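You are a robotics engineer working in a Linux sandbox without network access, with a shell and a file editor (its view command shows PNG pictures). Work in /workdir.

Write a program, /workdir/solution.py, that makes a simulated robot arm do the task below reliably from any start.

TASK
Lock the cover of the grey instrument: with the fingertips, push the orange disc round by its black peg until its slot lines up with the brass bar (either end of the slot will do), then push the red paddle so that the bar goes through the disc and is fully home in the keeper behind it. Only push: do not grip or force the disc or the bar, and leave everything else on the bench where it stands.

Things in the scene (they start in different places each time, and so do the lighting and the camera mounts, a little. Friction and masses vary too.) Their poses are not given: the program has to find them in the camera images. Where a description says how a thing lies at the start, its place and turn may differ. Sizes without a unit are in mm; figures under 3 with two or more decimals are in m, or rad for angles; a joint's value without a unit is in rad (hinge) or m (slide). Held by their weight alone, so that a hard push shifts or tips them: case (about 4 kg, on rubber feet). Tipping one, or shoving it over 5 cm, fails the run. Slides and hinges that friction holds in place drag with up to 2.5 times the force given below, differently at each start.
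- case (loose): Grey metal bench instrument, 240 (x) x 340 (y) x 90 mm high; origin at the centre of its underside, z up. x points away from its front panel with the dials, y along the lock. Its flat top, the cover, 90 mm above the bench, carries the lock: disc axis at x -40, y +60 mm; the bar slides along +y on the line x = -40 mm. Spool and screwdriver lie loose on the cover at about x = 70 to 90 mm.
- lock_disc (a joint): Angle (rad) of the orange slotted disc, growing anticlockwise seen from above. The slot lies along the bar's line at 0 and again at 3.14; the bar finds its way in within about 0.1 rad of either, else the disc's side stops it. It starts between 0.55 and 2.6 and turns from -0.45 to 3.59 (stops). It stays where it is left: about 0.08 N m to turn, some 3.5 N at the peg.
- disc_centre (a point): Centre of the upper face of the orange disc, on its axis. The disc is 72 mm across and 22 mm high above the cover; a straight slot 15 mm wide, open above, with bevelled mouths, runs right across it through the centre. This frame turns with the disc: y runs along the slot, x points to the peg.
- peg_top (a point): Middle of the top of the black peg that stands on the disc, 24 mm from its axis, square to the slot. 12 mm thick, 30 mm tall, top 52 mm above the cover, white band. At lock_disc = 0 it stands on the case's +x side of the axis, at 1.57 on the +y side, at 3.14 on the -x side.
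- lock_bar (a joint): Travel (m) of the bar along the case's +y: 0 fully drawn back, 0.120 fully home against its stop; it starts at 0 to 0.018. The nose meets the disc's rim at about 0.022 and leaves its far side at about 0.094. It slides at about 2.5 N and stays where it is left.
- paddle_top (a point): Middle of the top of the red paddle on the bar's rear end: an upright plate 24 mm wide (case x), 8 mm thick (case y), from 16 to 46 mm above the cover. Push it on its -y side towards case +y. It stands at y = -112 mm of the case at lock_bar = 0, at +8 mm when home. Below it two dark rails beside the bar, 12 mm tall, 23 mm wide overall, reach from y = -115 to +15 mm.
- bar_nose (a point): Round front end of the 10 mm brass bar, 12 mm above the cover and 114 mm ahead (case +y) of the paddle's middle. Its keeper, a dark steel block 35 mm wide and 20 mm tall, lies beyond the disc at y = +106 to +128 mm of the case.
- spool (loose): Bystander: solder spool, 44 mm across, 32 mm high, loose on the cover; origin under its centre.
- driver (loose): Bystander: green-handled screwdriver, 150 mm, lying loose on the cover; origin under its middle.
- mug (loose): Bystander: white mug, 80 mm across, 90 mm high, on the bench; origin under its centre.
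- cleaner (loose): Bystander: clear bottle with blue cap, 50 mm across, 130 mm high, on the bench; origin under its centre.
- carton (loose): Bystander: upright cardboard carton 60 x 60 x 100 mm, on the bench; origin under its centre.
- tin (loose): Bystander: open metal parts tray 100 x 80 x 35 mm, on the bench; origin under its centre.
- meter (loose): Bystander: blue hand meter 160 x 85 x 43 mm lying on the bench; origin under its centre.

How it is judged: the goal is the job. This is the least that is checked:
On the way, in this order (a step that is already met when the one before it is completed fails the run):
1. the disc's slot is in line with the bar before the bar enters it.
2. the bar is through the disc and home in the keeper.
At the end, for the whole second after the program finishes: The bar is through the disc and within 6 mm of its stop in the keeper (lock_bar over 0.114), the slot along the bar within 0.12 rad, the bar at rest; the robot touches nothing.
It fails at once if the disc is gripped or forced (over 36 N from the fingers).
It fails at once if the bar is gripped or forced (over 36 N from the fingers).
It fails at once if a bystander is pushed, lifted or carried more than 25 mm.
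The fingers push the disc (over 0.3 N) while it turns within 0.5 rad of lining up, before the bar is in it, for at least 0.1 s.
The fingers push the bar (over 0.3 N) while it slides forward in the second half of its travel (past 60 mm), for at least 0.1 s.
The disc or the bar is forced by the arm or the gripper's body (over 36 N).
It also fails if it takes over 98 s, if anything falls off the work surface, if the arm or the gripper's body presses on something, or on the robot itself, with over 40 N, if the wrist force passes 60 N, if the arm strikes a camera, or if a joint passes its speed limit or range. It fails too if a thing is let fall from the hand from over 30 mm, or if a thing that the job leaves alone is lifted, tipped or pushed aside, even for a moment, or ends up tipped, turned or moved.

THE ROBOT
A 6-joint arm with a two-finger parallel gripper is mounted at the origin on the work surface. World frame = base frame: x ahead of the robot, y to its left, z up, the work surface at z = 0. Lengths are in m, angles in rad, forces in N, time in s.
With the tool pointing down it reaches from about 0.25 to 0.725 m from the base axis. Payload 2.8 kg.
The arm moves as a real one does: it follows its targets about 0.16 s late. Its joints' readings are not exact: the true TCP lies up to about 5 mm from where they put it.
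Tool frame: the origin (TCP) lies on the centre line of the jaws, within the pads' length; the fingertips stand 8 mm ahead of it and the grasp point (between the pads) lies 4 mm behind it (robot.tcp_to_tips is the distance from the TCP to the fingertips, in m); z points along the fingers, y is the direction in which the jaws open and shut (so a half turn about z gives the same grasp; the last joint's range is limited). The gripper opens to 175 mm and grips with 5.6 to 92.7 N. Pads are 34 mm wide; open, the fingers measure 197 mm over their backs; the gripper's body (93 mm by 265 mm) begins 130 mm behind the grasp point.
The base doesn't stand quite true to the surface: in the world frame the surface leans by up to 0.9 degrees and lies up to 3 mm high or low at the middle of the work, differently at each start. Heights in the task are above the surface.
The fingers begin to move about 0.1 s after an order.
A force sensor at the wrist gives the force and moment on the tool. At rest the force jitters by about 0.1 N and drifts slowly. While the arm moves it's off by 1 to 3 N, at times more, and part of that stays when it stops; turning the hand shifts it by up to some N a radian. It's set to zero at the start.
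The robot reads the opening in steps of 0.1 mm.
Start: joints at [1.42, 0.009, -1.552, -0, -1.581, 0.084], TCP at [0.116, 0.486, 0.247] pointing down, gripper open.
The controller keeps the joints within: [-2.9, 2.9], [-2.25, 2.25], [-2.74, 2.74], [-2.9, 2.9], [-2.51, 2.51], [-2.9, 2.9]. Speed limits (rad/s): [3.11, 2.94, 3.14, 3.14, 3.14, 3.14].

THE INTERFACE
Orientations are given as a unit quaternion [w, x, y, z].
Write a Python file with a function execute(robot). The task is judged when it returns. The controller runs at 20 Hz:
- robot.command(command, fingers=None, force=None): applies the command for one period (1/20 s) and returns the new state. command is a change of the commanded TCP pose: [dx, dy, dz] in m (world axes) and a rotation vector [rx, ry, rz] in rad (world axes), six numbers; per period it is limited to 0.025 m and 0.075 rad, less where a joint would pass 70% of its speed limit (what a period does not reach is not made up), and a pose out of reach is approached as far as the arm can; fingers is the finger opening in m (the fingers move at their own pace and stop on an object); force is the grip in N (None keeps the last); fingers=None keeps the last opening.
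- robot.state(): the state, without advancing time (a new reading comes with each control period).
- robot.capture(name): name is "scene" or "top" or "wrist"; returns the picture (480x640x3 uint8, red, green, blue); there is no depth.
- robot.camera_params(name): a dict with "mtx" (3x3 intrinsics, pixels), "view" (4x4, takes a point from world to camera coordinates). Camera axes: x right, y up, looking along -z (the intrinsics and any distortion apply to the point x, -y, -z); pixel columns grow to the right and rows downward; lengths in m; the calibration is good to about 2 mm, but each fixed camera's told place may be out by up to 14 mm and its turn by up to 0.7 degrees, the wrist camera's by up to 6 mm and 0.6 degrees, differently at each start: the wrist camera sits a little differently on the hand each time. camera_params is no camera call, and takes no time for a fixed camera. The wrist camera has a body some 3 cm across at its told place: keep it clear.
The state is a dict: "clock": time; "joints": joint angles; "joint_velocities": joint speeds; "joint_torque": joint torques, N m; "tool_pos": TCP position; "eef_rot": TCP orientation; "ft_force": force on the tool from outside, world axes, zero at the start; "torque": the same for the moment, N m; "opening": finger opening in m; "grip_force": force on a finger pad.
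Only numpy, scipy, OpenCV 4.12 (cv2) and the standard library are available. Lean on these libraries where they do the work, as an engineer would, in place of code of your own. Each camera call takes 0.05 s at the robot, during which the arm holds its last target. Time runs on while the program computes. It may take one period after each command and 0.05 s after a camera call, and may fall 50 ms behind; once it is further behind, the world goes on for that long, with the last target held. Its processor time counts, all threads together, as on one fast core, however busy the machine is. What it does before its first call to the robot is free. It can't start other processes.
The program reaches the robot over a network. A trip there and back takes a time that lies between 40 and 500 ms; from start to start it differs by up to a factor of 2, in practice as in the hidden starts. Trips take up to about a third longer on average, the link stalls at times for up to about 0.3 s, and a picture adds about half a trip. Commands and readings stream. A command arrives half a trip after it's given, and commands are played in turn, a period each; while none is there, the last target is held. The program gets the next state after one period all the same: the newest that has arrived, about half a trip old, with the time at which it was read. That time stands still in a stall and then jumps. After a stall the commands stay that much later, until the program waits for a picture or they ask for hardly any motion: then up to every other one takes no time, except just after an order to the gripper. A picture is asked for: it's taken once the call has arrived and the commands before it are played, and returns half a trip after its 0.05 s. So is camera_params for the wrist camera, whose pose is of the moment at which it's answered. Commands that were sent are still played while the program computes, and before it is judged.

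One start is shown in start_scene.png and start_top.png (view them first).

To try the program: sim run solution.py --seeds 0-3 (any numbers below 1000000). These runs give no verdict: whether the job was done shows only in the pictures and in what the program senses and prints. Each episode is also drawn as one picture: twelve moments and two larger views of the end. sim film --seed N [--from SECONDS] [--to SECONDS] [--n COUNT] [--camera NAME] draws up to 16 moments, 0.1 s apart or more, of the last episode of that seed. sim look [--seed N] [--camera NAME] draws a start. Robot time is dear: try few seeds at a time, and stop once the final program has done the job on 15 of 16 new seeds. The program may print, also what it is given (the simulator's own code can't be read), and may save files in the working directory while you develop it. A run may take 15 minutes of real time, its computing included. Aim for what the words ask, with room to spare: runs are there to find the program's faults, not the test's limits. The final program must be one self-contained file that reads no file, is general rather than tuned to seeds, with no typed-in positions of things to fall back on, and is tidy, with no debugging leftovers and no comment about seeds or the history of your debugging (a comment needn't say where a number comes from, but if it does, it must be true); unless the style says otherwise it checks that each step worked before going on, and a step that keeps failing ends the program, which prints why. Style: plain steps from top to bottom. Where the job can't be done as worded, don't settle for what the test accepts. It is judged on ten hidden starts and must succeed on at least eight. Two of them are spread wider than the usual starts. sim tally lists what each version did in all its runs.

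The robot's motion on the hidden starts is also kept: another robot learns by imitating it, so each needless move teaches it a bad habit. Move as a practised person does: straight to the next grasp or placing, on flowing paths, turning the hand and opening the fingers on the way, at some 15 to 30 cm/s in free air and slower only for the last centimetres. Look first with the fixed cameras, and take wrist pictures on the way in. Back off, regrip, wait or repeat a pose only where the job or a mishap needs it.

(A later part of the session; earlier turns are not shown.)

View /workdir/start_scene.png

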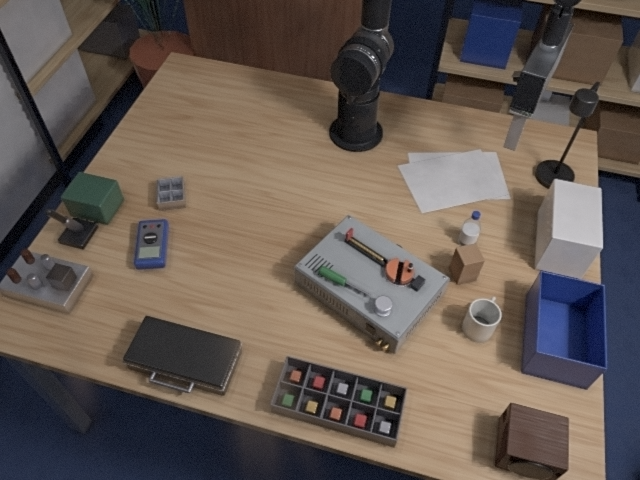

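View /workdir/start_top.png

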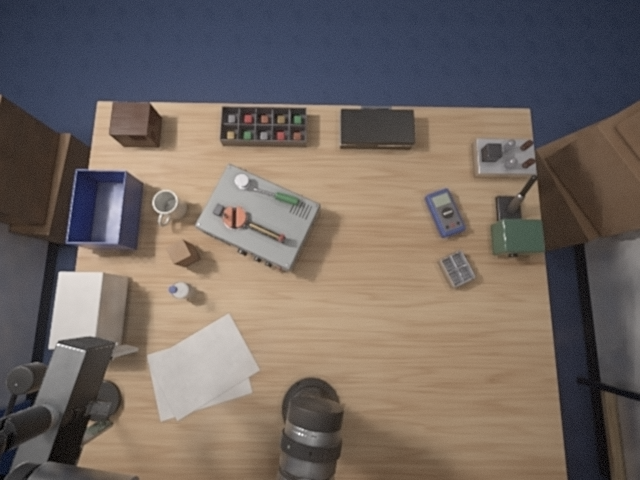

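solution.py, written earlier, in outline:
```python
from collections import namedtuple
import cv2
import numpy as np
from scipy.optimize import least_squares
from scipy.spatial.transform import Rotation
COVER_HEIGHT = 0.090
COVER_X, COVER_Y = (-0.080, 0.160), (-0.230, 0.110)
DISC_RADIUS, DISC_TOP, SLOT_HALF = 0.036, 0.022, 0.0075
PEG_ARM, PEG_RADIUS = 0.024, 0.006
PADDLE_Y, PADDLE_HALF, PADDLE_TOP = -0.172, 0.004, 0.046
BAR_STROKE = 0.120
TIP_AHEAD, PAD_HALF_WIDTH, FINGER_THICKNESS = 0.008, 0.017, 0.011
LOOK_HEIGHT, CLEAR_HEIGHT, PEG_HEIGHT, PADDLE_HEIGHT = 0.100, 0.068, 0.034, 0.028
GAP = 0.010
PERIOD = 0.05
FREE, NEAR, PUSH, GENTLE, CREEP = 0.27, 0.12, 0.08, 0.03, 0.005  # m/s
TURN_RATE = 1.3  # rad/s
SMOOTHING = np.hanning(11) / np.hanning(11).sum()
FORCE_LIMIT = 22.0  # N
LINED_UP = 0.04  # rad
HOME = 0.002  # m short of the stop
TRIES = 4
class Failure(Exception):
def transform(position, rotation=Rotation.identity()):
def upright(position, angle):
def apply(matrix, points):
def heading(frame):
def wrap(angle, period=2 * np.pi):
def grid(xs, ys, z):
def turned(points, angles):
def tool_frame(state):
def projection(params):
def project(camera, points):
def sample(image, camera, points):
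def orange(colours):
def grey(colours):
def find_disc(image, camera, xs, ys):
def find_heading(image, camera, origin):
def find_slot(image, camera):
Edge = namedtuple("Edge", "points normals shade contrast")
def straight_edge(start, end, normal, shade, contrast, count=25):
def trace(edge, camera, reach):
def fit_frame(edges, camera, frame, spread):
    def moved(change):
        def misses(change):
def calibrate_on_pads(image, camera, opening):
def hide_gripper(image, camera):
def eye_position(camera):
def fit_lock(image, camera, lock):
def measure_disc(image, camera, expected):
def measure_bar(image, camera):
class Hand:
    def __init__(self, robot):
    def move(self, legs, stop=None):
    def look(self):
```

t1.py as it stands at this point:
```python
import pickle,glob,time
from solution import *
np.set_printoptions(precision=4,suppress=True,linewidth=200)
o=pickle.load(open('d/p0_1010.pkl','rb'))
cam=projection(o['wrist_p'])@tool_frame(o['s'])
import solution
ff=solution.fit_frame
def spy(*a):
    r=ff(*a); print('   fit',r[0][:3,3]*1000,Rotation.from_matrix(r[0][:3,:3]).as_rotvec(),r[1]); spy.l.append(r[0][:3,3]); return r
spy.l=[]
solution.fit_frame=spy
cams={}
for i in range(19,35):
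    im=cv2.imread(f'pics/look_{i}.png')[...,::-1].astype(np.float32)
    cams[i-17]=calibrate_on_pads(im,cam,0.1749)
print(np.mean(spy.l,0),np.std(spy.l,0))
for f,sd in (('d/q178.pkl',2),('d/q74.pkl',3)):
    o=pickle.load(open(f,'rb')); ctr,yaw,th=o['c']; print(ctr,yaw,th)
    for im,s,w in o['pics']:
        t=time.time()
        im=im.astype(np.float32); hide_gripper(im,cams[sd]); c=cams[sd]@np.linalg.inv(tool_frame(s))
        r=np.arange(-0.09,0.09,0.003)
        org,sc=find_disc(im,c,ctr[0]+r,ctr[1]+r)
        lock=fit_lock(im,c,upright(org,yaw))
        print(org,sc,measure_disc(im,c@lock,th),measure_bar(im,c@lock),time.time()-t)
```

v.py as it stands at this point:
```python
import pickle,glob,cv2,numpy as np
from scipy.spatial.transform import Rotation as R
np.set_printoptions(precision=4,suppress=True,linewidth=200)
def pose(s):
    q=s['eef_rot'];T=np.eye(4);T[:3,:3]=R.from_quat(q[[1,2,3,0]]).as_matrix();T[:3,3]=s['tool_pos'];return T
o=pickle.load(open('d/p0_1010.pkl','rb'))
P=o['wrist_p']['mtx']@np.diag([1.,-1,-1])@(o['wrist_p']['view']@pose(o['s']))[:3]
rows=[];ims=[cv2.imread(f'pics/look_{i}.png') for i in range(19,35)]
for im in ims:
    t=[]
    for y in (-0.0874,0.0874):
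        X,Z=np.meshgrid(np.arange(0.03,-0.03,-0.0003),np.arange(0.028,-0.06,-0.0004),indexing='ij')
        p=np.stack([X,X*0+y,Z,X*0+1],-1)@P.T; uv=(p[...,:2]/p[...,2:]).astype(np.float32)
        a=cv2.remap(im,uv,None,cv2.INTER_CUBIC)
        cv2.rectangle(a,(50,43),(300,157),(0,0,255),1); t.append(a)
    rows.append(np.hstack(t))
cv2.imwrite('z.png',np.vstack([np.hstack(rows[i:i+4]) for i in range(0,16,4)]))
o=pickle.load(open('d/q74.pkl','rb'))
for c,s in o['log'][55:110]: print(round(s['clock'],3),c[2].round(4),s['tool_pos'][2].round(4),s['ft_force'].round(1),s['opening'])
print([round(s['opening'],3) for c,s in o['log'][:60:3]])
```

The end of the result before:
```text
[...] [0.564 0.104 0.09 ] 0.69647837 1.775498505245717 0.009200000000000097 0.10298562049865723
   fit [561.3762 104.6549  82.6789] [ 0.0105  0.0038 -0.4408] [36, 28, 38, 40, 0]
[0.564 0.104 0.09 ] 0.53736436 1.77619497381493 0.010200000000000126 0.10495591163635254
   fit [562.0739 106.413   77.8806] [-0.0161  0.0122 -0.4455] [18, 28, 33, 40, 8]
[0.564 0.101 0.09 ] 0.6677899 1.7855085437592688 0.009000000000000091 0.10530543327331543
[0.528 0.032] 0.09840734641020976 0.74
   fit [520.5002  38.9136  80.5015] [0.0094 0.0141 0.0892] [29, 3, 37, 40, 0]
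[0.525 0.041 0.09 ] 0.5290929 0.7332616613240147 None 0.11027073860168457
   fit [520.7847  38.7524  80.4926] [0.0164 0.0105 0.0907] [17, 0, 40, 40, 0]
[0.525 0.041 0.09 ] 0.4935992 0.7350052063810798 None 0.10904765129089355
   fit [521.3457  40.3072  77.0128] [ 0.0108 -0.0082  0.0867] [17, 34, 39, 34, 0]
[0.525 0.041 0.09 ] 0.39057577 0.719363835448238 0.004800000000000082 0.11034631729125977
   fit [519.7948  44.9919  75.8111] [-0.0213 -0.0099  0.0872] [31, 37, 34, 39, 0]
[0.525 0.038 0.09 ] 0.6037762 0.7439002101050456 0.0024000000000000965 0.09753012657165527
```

```bash
cd /workdir; cat > t2.py <<'E'
exec(open('t1.py').read().split("for f,sd")[0].replace("print(","(lambda *a:0)("))
T=[]
for f,sd in (('d/q178.pkl',2),('d/q74.pkl',3)):
    o=pickle.load(open(f,'rb')); ctr,yaw,th=o['c']
    for k in (0,3):
        im0,s,w=o['pics'][k]
        im=im0.astype(np.float32); hide_gripper(im,cams[sd]); c=cams[sd]@np.linalg.inv(tool_frame(s))
        r=np.arange(-0.09,0.09,0.003)
        org,sc=find_disc(im,c,ctr[0]+r,ctr[1]+r)
        lock=fit_lock(im,c,upright(org,yaw))
        st=0.0004
        g=grid(np.arange(0.18,-0.1,-st),np.arange(0.13,-0.25,-st),0)
        t=np.nan_to_num(sample(im,c@lock,g)).astype(np.uint8)[...,::-1].copy()
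        def px(p): # lock 3D -> rectified
            e=eye_position(c@lock); q=e+(p-e)*(e[2]/(e[2]-p[:,2:])); return np.c_[(0.13-q[:,1])/st,(0.18-q[:,0])/st].round().astype(np.int32)
        cv2.polylines(t,[px(np.array([[-.08,-.23,0],[.16,-.23,0],[.16,.11,0],[-.08,.11,0]]))],True,(0,0,255),1)
        a=np.linspace(0,6.3,60);cv2.polylines(t,[px(np.c_[.036*np.cos(a),.036*np.sin(a),a*0+.022])],True,(255,0,0),1)
        T.append(t)
cv2.imwrite('z.png',np.vstack([np.hstack(T[:2]),np.hstack(T[2:])]))
E
python t2.py
```

View /workdir/z.png

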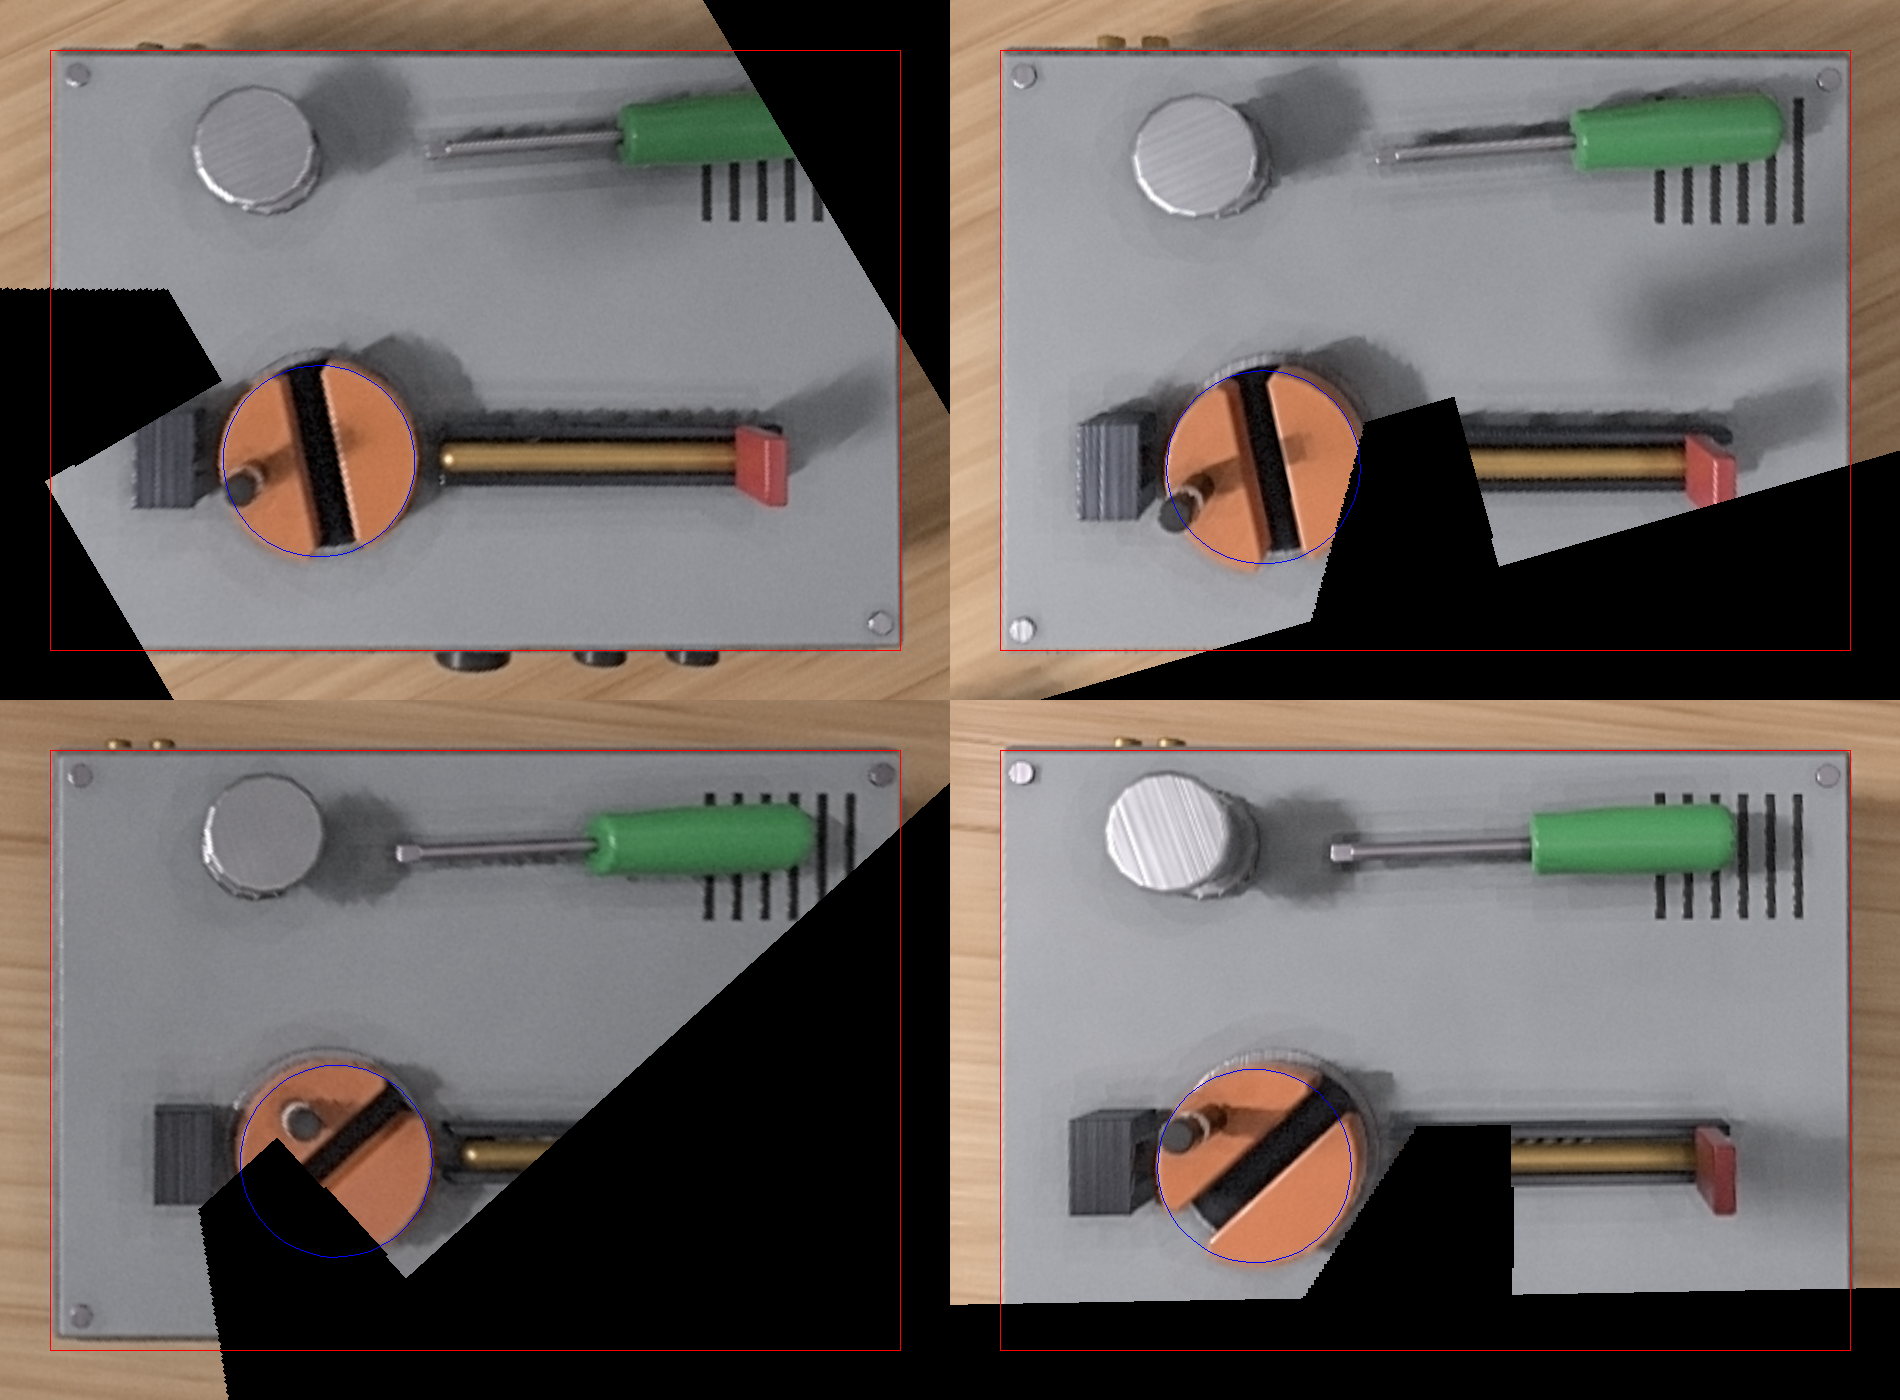

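```bash
cd /workdir; cat > ba.py <<'E'
import pickle,sys
import solution as S
from solution import *
np.set_printoptions(precision=4,suppress=True,linewidth=200)
o=pickle.load(open('d/p0_1010.pkl','rb')); K=o['wrist_p']['mtx']; c0=K[:2,2]; f0=K[0,0]
cam0=projection(o['wrist_p'])@tool_frame(o['s'])
G=np.zeros(8) # k1,k2,df,cover margin,disc margin, pad z, dcx,dcy
def proj(camera,points):
    p=apply(camera,points); n=(p[...,:2]/p[...,2:]-c0)/f0; r2=(n**2).sum(-1,keepdims=True)
    return c0+G[6:8]+f0*(1+G[2])*n*(1+G[0]*r2+G[1]*r2*r2)
S.project=proj
def T6(c): return transform(c[:3],Rotation.from_rotvec(c[3:]))
data=[]
for f,sd,l in (('d/q178.pkl',2,[.562,.106,.088,0,0,-.445]),('d/q74.pkl',3,[.5205,.039,.088,0,0,.089])):
    o=pickle.load(open(f,'rb')); im=cv2.imread(f'pics/look_{sd+17}.png')[...,::-1].astype(np.float32)
    c=calibrate_on_pads(im,cam0,0.1749)
    pics=[]
    for i,s,w in o['pics']:
        i=i.astype(np.float32); hide_gripper(i,c); pics.append((i,np.linalg.inv(tool_frame(s))))
    data.append((im,pics,T6(np.array(l))))
def lock_edges(image,view):
    red, blue = image[..., 0], image[..., 2]
    greyness, orangeness = (blue - red) / (blue + red + 20), red - blue
    eye=eye_position(view)
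    angles = np.arctan2(-eye[1], -eye[0]) + np.linspace(-1.9, 1.9, 70)
    outward = turned(np.array([1.0, 0, 0]), angles)[:, 0]
    edges = [(4,Edge(DISC_RADIUS * outward + [0, 0, DISC_TOP], outward, orangeness, 45))]
    (x0, x1), (y0, y1) = COVER_X, COVER_Y
    corners = np.array([[x0, y0, 0], [x1, y0, 0], [x1, y1, 0], [x0, y1, 0]])
    for start, end in zip(corners, np.roll(corners, -1, 0)):
        along = (end - start) / np.linalg.norm(end - start); normal = np.cross(along, [0, 0, 1])
        if normal @ (eye - start) < 0: edges.append((3,straight_edge(start + 0.015 * along, end - 0.015 * along, normal, greyness, 0.06, 40)))
    return edges
def pad_edges(image):
    dark=-image[...,0];e=[]
    for side in (-1,1):
        y=side*0.1749/2
        e+=[(5,straight_edge([-0.009, y, TIP_AHEAD], [0.007, y, TIP_AHEAD], [0, -side, 0], dark, 12)),(5,straight_edge([-PAD_HALF_WIDTH, y, 0], [-PAD_HALF_WIDTH, y, -0.022], [-1, 0, 0], dark, 12))]
    return e
for name,sg in (('k1',[1,1e-6,1e-6,1e-7,1e-7,1e-7,1e-5,1e-5]),('k1+margins',[1,1e-6,1e-6,1e-3,1e-3,1e-7,1e-5,1e-5]),('all',[1,1,.02,1e-3,1e-3,3e-4,2,2])):
    x=np.zeros(8+24); sig=np.r_[sg,np.tile([.004]*3+[.006]*3+[.02]*3+[.01,.01,.1],2)]
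    def views(x):
        out=[]
        for k,(im,pics,l) in enumerate(data):
            c=cam0@T6(x[8+12*k:14+12*k]); out.append(c)
            out+=[c@ti@l@T6(x[14+12*k:20+12*k]) for _,ti in pics]
        return out
    ims=[i for im,pics,l in data for i in [im]+[p[0] for p in pics]]
    for reach in (.014,.006,.003,.003):
        G[:]=x[:8]; obs=[]
        for j,(im,v) in enumerate(zip(ims,views(x))):
            for g,e in (pad_edges(im) if j%5==0 else lock_edges(im,v)):
                off=trace(e,v,reach); seen=proj(v,e.points+off[:,None]*e.normals); al=np.gradient(proj(v,e.points),axis=0); ac=al[:,::-1]*[1,-1]/np.linalg.norm(al,axis=1,keepdims=True)
                obs.append((j,g,e,seen,ac))
        def res(x):
            G[:]=x[:8]; V=views(x)
            return [((proj(V[j],e.points+x[g]*e.normals)-seen)*ac).sum(1) for j,g,e,seen,ac in obs]
        r=least_squares(lambda x:np.r_[np.nan_to_num(np.concatenate(res(x))),x/sig*2],x,x_scale=sig,loss='soft_l1',f_scale=.5); x=r.x
    print(name,r.cost,x[:8]); print(x[8:].reshape(-1,6))
    for j in range(10): print(j,[(round(np.nanmedian(a),1),round(np.nanmedian(abs(a-np.nanmedian(a))),2)) for a,ob in zip([a.astype(float) for a in res(x)],obs) if ob[0]==j and np.isfinite(a).sum()>3].__repr__().replace('np.float64',''))
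E
python ba.py
```

```text
k1 225.37301725474288 [ 0.0028  0.     -0.     -0.      0.     -0.     -0.      0.    ]
[[-0.0034  0.0003 -0.0008 -0.0041 -0.0044 -0.0023]
 [ 0.001  -0.0004 -0.0092 -0.003  -0.001  -0.0061]
 [ 0.0006 -0.001  -0.0047  0.0078 -0.0148 -0.0053]
 [ 0.0023  0.0016 -0.0111  0.0012 -0.0207 -0.0041]]
0 [((0.3), (0.27)), ((0.2), (0.22)), ((0.5), (0.0)), ((0.2), (0.17))]
1 [((0.8), (0.02)), ((0.2), (0.23)), ((0.2), (0.42)), ((-0.5), (0.17)), ((-0.5), (0.18))]
2 [((1.4), (0.75)), ((-0.3), (0.53)), ((0.0), (0.35)), ((0.2), (0.19)), ((-0.5), (0.2))]
3 [((2.8), (0.02)), ((0.4), (0.29)), ((0.2), (0.33)), ((0.5), (0.2)), ((0.6), (0.0))]
4 [((1.7), (1.09)), ((-0.3), (0.21)), ((-0.1), (0.57)), ((-0.7), (0.23)), ((-0.2), (0.09))]
5 [((0.2), (0.01)), ((0.4), (0.2)), ((0.3), (0.0)), ((0.2), (0.17))]
6 [((-0.1), (0.18)), ((-0.0), (0.16)), ((-2.1), (0.05))]
7 [((-0.2), (0.19)), ((-0.2), (0.21)), ((-2.1), (0.12))]
8 [((1.1), (0.01)), ((0.5), (0.15)), ((0.2), (0.2)), ((-0.7), (0.24))]
9 [((1.3), (0.96)), ((-2.1), (0.26)), ((-0.3), (0.27)), ((0.5), (0.19))]
k1+margins 152.59499367649016 [-0.009  -0.     -0.     -0.0023  0.0005 -0.     -0.      0.    ]
[[-0.0034  0.0002 -0.0015 -0.0071  0.0003 -0.0026]
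 [ 0.0016  0.0002 -0.0036 -0.0004  0.0042 -0.0059]
 [ 0.0009 -0.0012 -0.0052  0.0051 -0.0045 -0.0075]
 [ 0.0023  0.0021 -0.0064 -0.0003 -0.016  -0.0052]]
0 [((0.0), (0.0)), ((0.4), (0.2)), ((0.3), (0.0)), ((-0.0), (0.16))]
1 [((-0.3), (0.0)), ((0.2), (0.12)), ((0.3), (0.4)), ((-0.3), (0.18)), ((0.3), (0.55))]
2 [((-0.3), (0.27)), ((-0.4), (0.26)), ((0.1), (0.24)), ((-0.1), (0.0)), ((-0.1), (0.39))]
3 [((1.6), (0.04)), ((-0.1), (0.21)), ((0.4), (0.25)), ((0.8), (0.22)), ((1.3), (0.1))]
4 [((0.1), (1.08)), ((-0.3), (0.2)), ((0.2), (0.36)), ((-0.6), (0.02)), ((0.4), (0.19))]
5 [((0.3), (0.0)), ((0.2), (0.02)), ((0.3), (0.0)), ((0.2), (0.17))]
6 [((-0.3), (0.21)), ((0.1), (0.18)), ((-0.5), (0.0))]
7 [((-0.1), (0.24)), ((-0.1), (0.23)), ((-0.5), (0.0))]
8 [((0.3), (0.21)), ((0.3), (0.02)), ((0.6), (0.24)), ((-0.5), (0.01))]
9 [((-0.1), (0.49)), ((-0.6), (0.02)), ((-0.2), (0.23)), ((0.1), (0.14))]
all 162.74018784568966 [ 0.0135 -0.0242 -0.011  -0.0019  0.0008 -0.0012 -1.5466  0.3501]
[[-0.0037  0.0011 -0.0003 -0.0129  0.0045 -0.0052]
 [ 0.0019 -0.0002 -0.0014  0.0062  0.0063 -0.0077]
 [ 0.0004 -0.0003 -0.0039  0.0027 -0.0004 -0.0099]
 [ 0.0031  0.0023 -0.0042 -0.0023 -0.0127 -0.0081]]
0 [((0.0), (0.0)), ((-0.0), (0.22)), ((-0.0), (0.0)), ((0.0), (0.16))]
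1 [((-0.0), (0.01)), ((0.0), (0.23)), ((0.5), (0.41)), ((-0.3), (0.34)), ((0.3), (0.38))]
2 [((-0.3), (0.23)), ((-0.1), (0.4)), ((-0.0), (0.32)), ((-0.2), (0.1)), ((-0.3), (0.23))]
3 [((1.0), (0.02)), ((-0.1), (0.19)), ((0.1), (0.37)), ((1.2), (0.16)), ((0.7), (0.09))]
4 [((-0.0), (0.65)), ((-0.2), (0.41)), ((0.6), (0.5)), ((-1.0), (0.1)), ((0.1), (0.28))]
5 [((0.3), (0.27)), ((-0.0), (0.01)), ((0.2), (0.0)), ((0.2), (0.17))]
6 [((-0.3), (0.2)), ((0.1), (0.0)), ((-0.3), (0.0))]
7 [((-0.2), (0.24)), ((0.1), (0.22)), ((-0.7), (0.0))]
8 [((0.9), (0.18)), ((0.3), (0.2)), ((0.4), (0.25)), ((-0.8), (0.2))]
9 [((-0.2), (0.5)), ((-1.0), (0.08)), ((-0.1), (0.25)), ((0.3), (0.2))]
```

```bash
cd /workdir; cat > v.py <<'E'
import pickle,cv2,numpy as np
a=pickle.load(open('d/q74.pkl','rb'))['pics'][3][0]; b=pickle.load(open('d/q178.pkl','rb'))['pics'][1][0]
def z(im,x,y,w=110):
    c=im[y:y+w,x:x+w]; f=c.astype(float); rb=np.clip((f[...,0]-f[...,2])*1.6+40,0,255).astype(np.uint8)
    return cv2.resize(np.vstack([c[...,::-1],np.dstack([rb]*3)]),None,fx=4.3,fy=4.3,interpolation=cv2.INTER_NEAREST)
cv2.imwrite('z.png',np.hstack([z(a,65,55),z(a,155,205),z(b,315,190),z(b,480,20)]))
print(a[62:86,300].T); print(a[150,76:98].T); print(a[150,455:478].T); print(a[300:320,215].T)
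E
python v.py
```

View /workdir/z.png

```text
[[188 184 189 190 188 189 185 182 185 184 182 182 168 130 115 119 149 163
  165 162 162 161 160 156]
 [153 150 154 156 153 155 151 147 151 150 150 154 146 115 106 115 148 164
  167 164 163 163 162 158]
 [121 118 123 124 121 123 119 115 119 120 122 130 129 105 102 115 150 167
  171 168 168 167 166 162]]
[[215 212 211 212 212 212 213 209 209 205 200 197 214 217 180 176 179 178
  177 177 173 177]
 [182 179 178 179 179 179 180 177 176 174 173 176 199 208 176 175 178 178
  177 177 173 177]
 [151 148 148 149 149 149 150 147 147 147 150 159 189 205 177 179 183 183
  182 182 178 182]]
[[155 156 155 155 151 154 155 158 161 163 112  76 107 117 124 122 126 123
  127 127 128 130 129]
 [156 157 156 156 152 155 156 159 161 162 108  69  94  99 102  98 101  98
  102 101 102 104 103]
 [161 162 161 161 157 160 161 164 166 165 109  65  85  85  84  77  79  75
   78  78  79  80  79]]
[[194 174 162 158 152 145 148 152 149 153 152 150 156 151 155 159 159 159
  166 155]
 [133 130 135 144 146 143 147 153 149 154 152 151 156 152 155 160 159 159
  165 153]
 [107 112 126 141 148 147 152 157 154 158 157 155 160 156 160 165 164 163
  169 155]]
```

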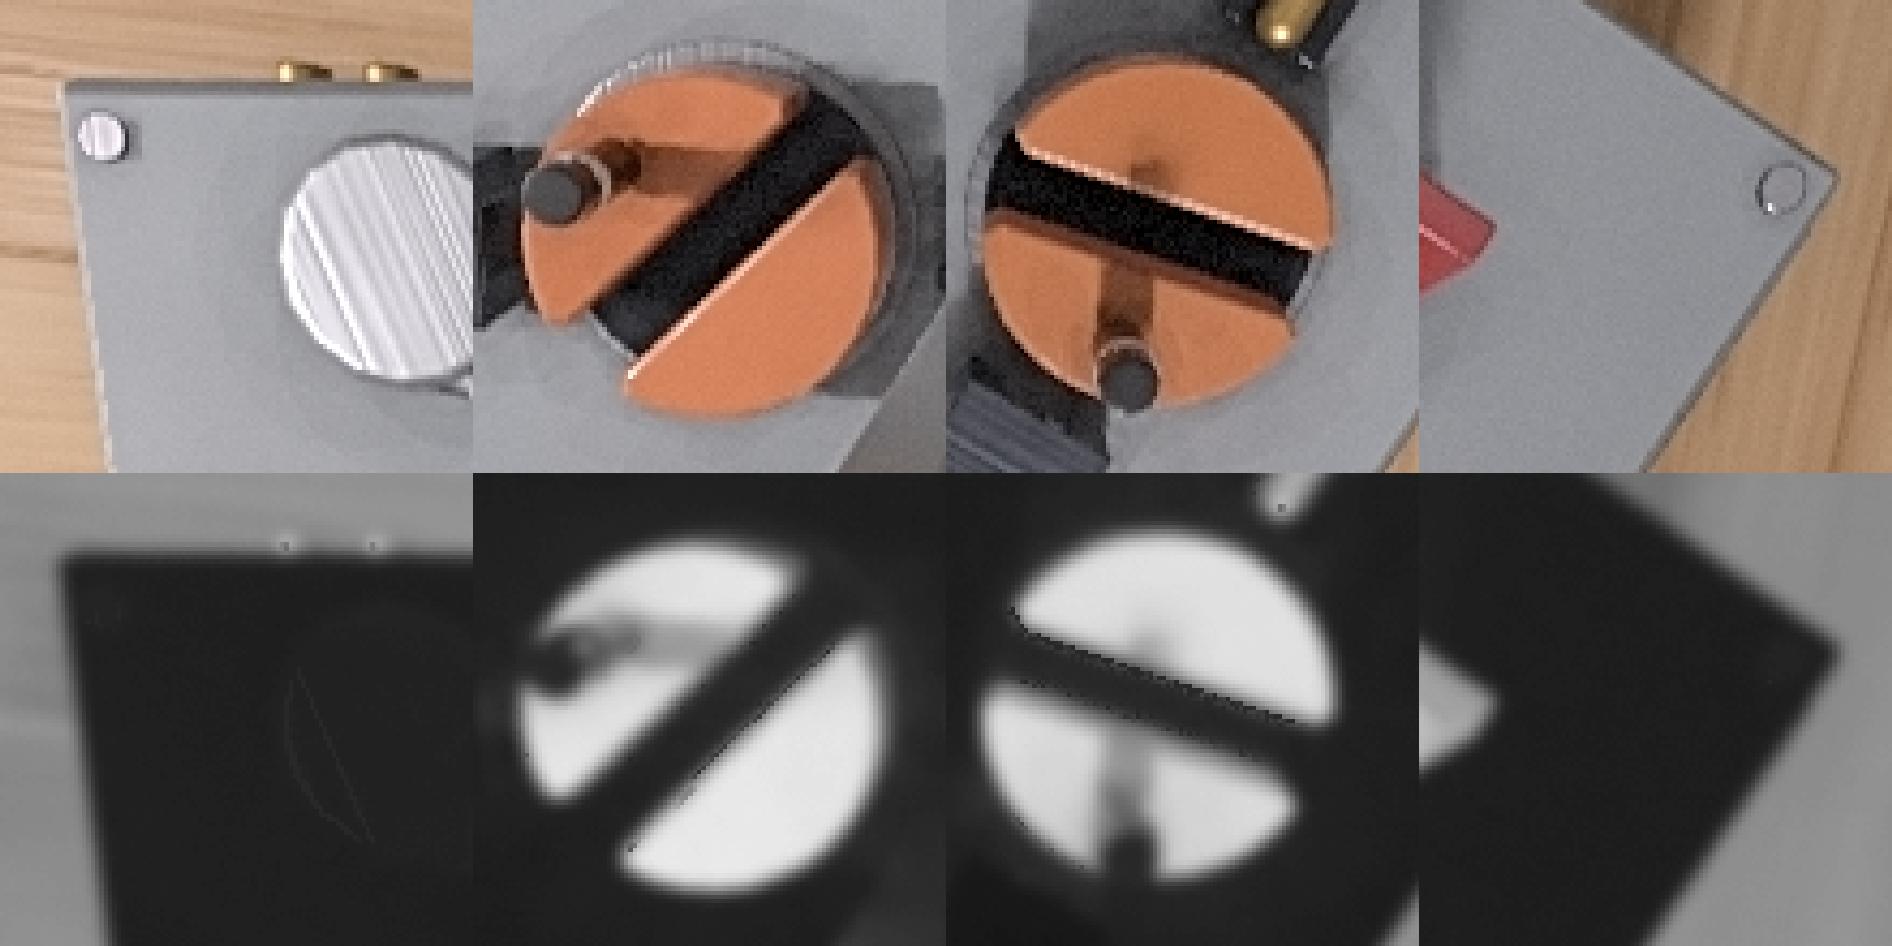

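```bash
cd /workdir; sed -i 's|(blue - red) / (blue + red + 20), red - blue|blue - red, red - blue|; s|greyness, 0.06, 40|greyness, 12, 40|' ba.py
sed -i 's|e.points+x\[g\]\*e.normals|e.points+x[g]*(np.array([0,0,1.]) if g==3 else e.normals)|' ba.py
sed -i "s|^for name,sg in .*|for name,sg in (('chamfer',[1e-6,1e-6,1e-6,5e-3,1e-3,1e-7,1e-5,1e-5]),('k1',[1,1e-6,1e-6,5e-3,1e-3,1e-7,1e-5,1e-5]),('all',[1,1e-6,.02,5e-3,1e-3,3e-4,2,2])):|" ba.py; python ba.py
```

```text
chamfer 122.08168269590756 [ 0.      0.     -0.     -0.0056 -0.0002 -0.     -0.      0.    ]
[[-0.0035  0.0002 -0.0009 -0.0041 -0.0036 -0.0032]
 [ 0.0012 -0.0006 -0.0016 -0.0029  0.0074 -0.0084]
 [ 0.0005 -0.001  -0.0048  0.0072 -0.0202 -0.005 ]
 [ 0.0036  0.0016 -0.0034 -0.0022 -0.0122 -0.0035]]
0 [((0.3), (0.25)), ((0.5), (0.22)), ((0.6), (0.25)), ((-0.0), (0.17))]
1 [((-0.0), (0.1)), ((-0.1), (0.03)), ((-0.2), (0.19)), ((-0.5), (0.02)), ((-0.2), (0.18))]
2 [((0.0), (0.53)), ((0.3), (0.03)), ((-0.0), (0.17)), ((-0.1), (0.04)), ((-0.5), (0.02))]
3 [((0.6), (0.01)), ((0.2), (0.26)), ((0.2), (0.24)), ((0.5), (0.0))]
4 [((-0.3), (0.01)), ((0.0), (0.0)), ((-0.4), (0.22)), ((0.1), (0.02)), ((0.1), (0.0))]
5 [((0.2), (0.26)), ((0.4), (0.21)), ((0.3), (0.0)), ((0.0), (0.17))]
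6 [((-0.0), (0.18)), ((-0.0), (0.21)), ((-0.6), (0.01))]
7 [((-0.5), (0.21)), ((-0.3), (0.24)), ((-0.5), (0.01))]
8 [((0.0), (0.21)), ((0.6), (0.15)), ((0.3), (0.08)), ((-0.8), (0.03))]
9 [((-0.1), (0.14)), ((-0.9), (0.07)), ((-0.3), (0.24)), ((0.8), (0.14))]
k1 117.41152083769688 [ 0.0219 -0.     -0.     -0.0062 -0.0001 -0.      0.      0.    ]
[[-0.0037  0.0004 -0.0001 -0.0023 -0.0086 -0.0012]
 [ 0.0014 -0.0007 -0.0016 -0.0005  0.0038 -0.0082]
 [ 0.0003 -0.0008 -0.004   0.009  -0.0174 -0.0036]
 [ 0.0034  0.0016 -0.0044  0.0033 -0.0131 -0.0025]]
0 [((0.3), (0.01)), ((0.2), (0.19)), ((0.6), (0.0)), ((0.2), (0.17))]
1 [((0.3), (0.13)), ((-0.0), (0.0)), ((0.0), (0.19)), ((-0.4), (0.0)), ((-0.0), (0.19))]
2 [((-0.1), (0.25)), ((0.0), (0.22)), ((-0.2), (0.0)), ((-0.4), (0.06))]
3 [((0.3), (0.01)), ((0.1), (0.29)), ((0.6), (0.28)), ((0.6), (0.0))]
4 [((-0.4), (0.27)), ((0.2), (0.0)), ((-0.2), (0.26)), ((0.0), (0.0)), ((0.2), (0.0))]
5 [((0.0), (0.01)), ((0.3), (0.21)), ((0.3), (0.0)), ((0.0), (0.18))]
6 [((0.2), (0.16)), ((-0.0), (0.24)), ((-0.5), (0.04))]
7 [((-0.3), (0.19)), ((-0.2), (0.21)), ((-0.3), (0.05))]
8 [((-0.0), (0.06)), ((2.0), (0.02)), ((0.4), (0.23)), ((-0.7), (0.05))]
9 [((-0.0), (0.29)), ((-0.1), (0.06)), ((-0.4), (0.56)), ((0.8), (0.01))]
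all 110.19164445906027 [ 0.017  -0.     -0.0111 -0.0054  0.0002 -0.0014 -0.1249 -0.525 ]
[[-0.0045  0.0001  0.0004 -0.0083 -0.0017 -0.0046]
 [ 0.0018 -0.0006  0.0014  0.0064  0.0073 -0.0109]
 [-0.0007 -0.0012 -0.0033  0.0064 -0.0096 -0.0076]
 [ 0.0039  0.0017 -0.0004 -0.0014 -0.0036 -0.0064]]
0 [((0.1), (0.01)), ((-0.1), (0.22)), ((0.2), (0.0)), ((0.1), (0.16))]
1 [((0.2), (0.01)), ((-0.2), (0.01)), ((0.3), (0.18)), ((-0.4), (0.01)), ((0.2), (0.19))]
2 [((0.0), (0.05)), ((0.1), (0.02)), ((0.0), (0.22)), ((-0.4), (0.0)), ((-0.3), (0.35))]
3 [((0.2), (0.01)), ((-0.1), (0.27)), ((0.6), (0.25)), ((0.8), (0.1))]
4 [((-0.0), (0.19)), ((0.1), (0.02)), ((0.0), (0.08)), ((-0.1), (0.01)), ((0.1), (0.01))]
5 [((0.1), (0.01)), ((0.2), (0.22)), ((0.2), (0.0)), ((0.1), (0.18))]
6 [((0.0), (0.18)), ((-0.1), (0.2)), ((-0.4), (0.01))]
7 [((-0.3), (0.19)), ((-0.1), (0.23)), ((-0.4), (0.01))]
8 [((0.1), (0.0)), ((0.6), (0.01)), ((0.3), (0.21)), ((-0.6), (0.2))]
9 [((-0.3), (0.17)), ((-0.8), (0.04)), ((-0.1), (0.3)), ((0.6), (0.01))]
```

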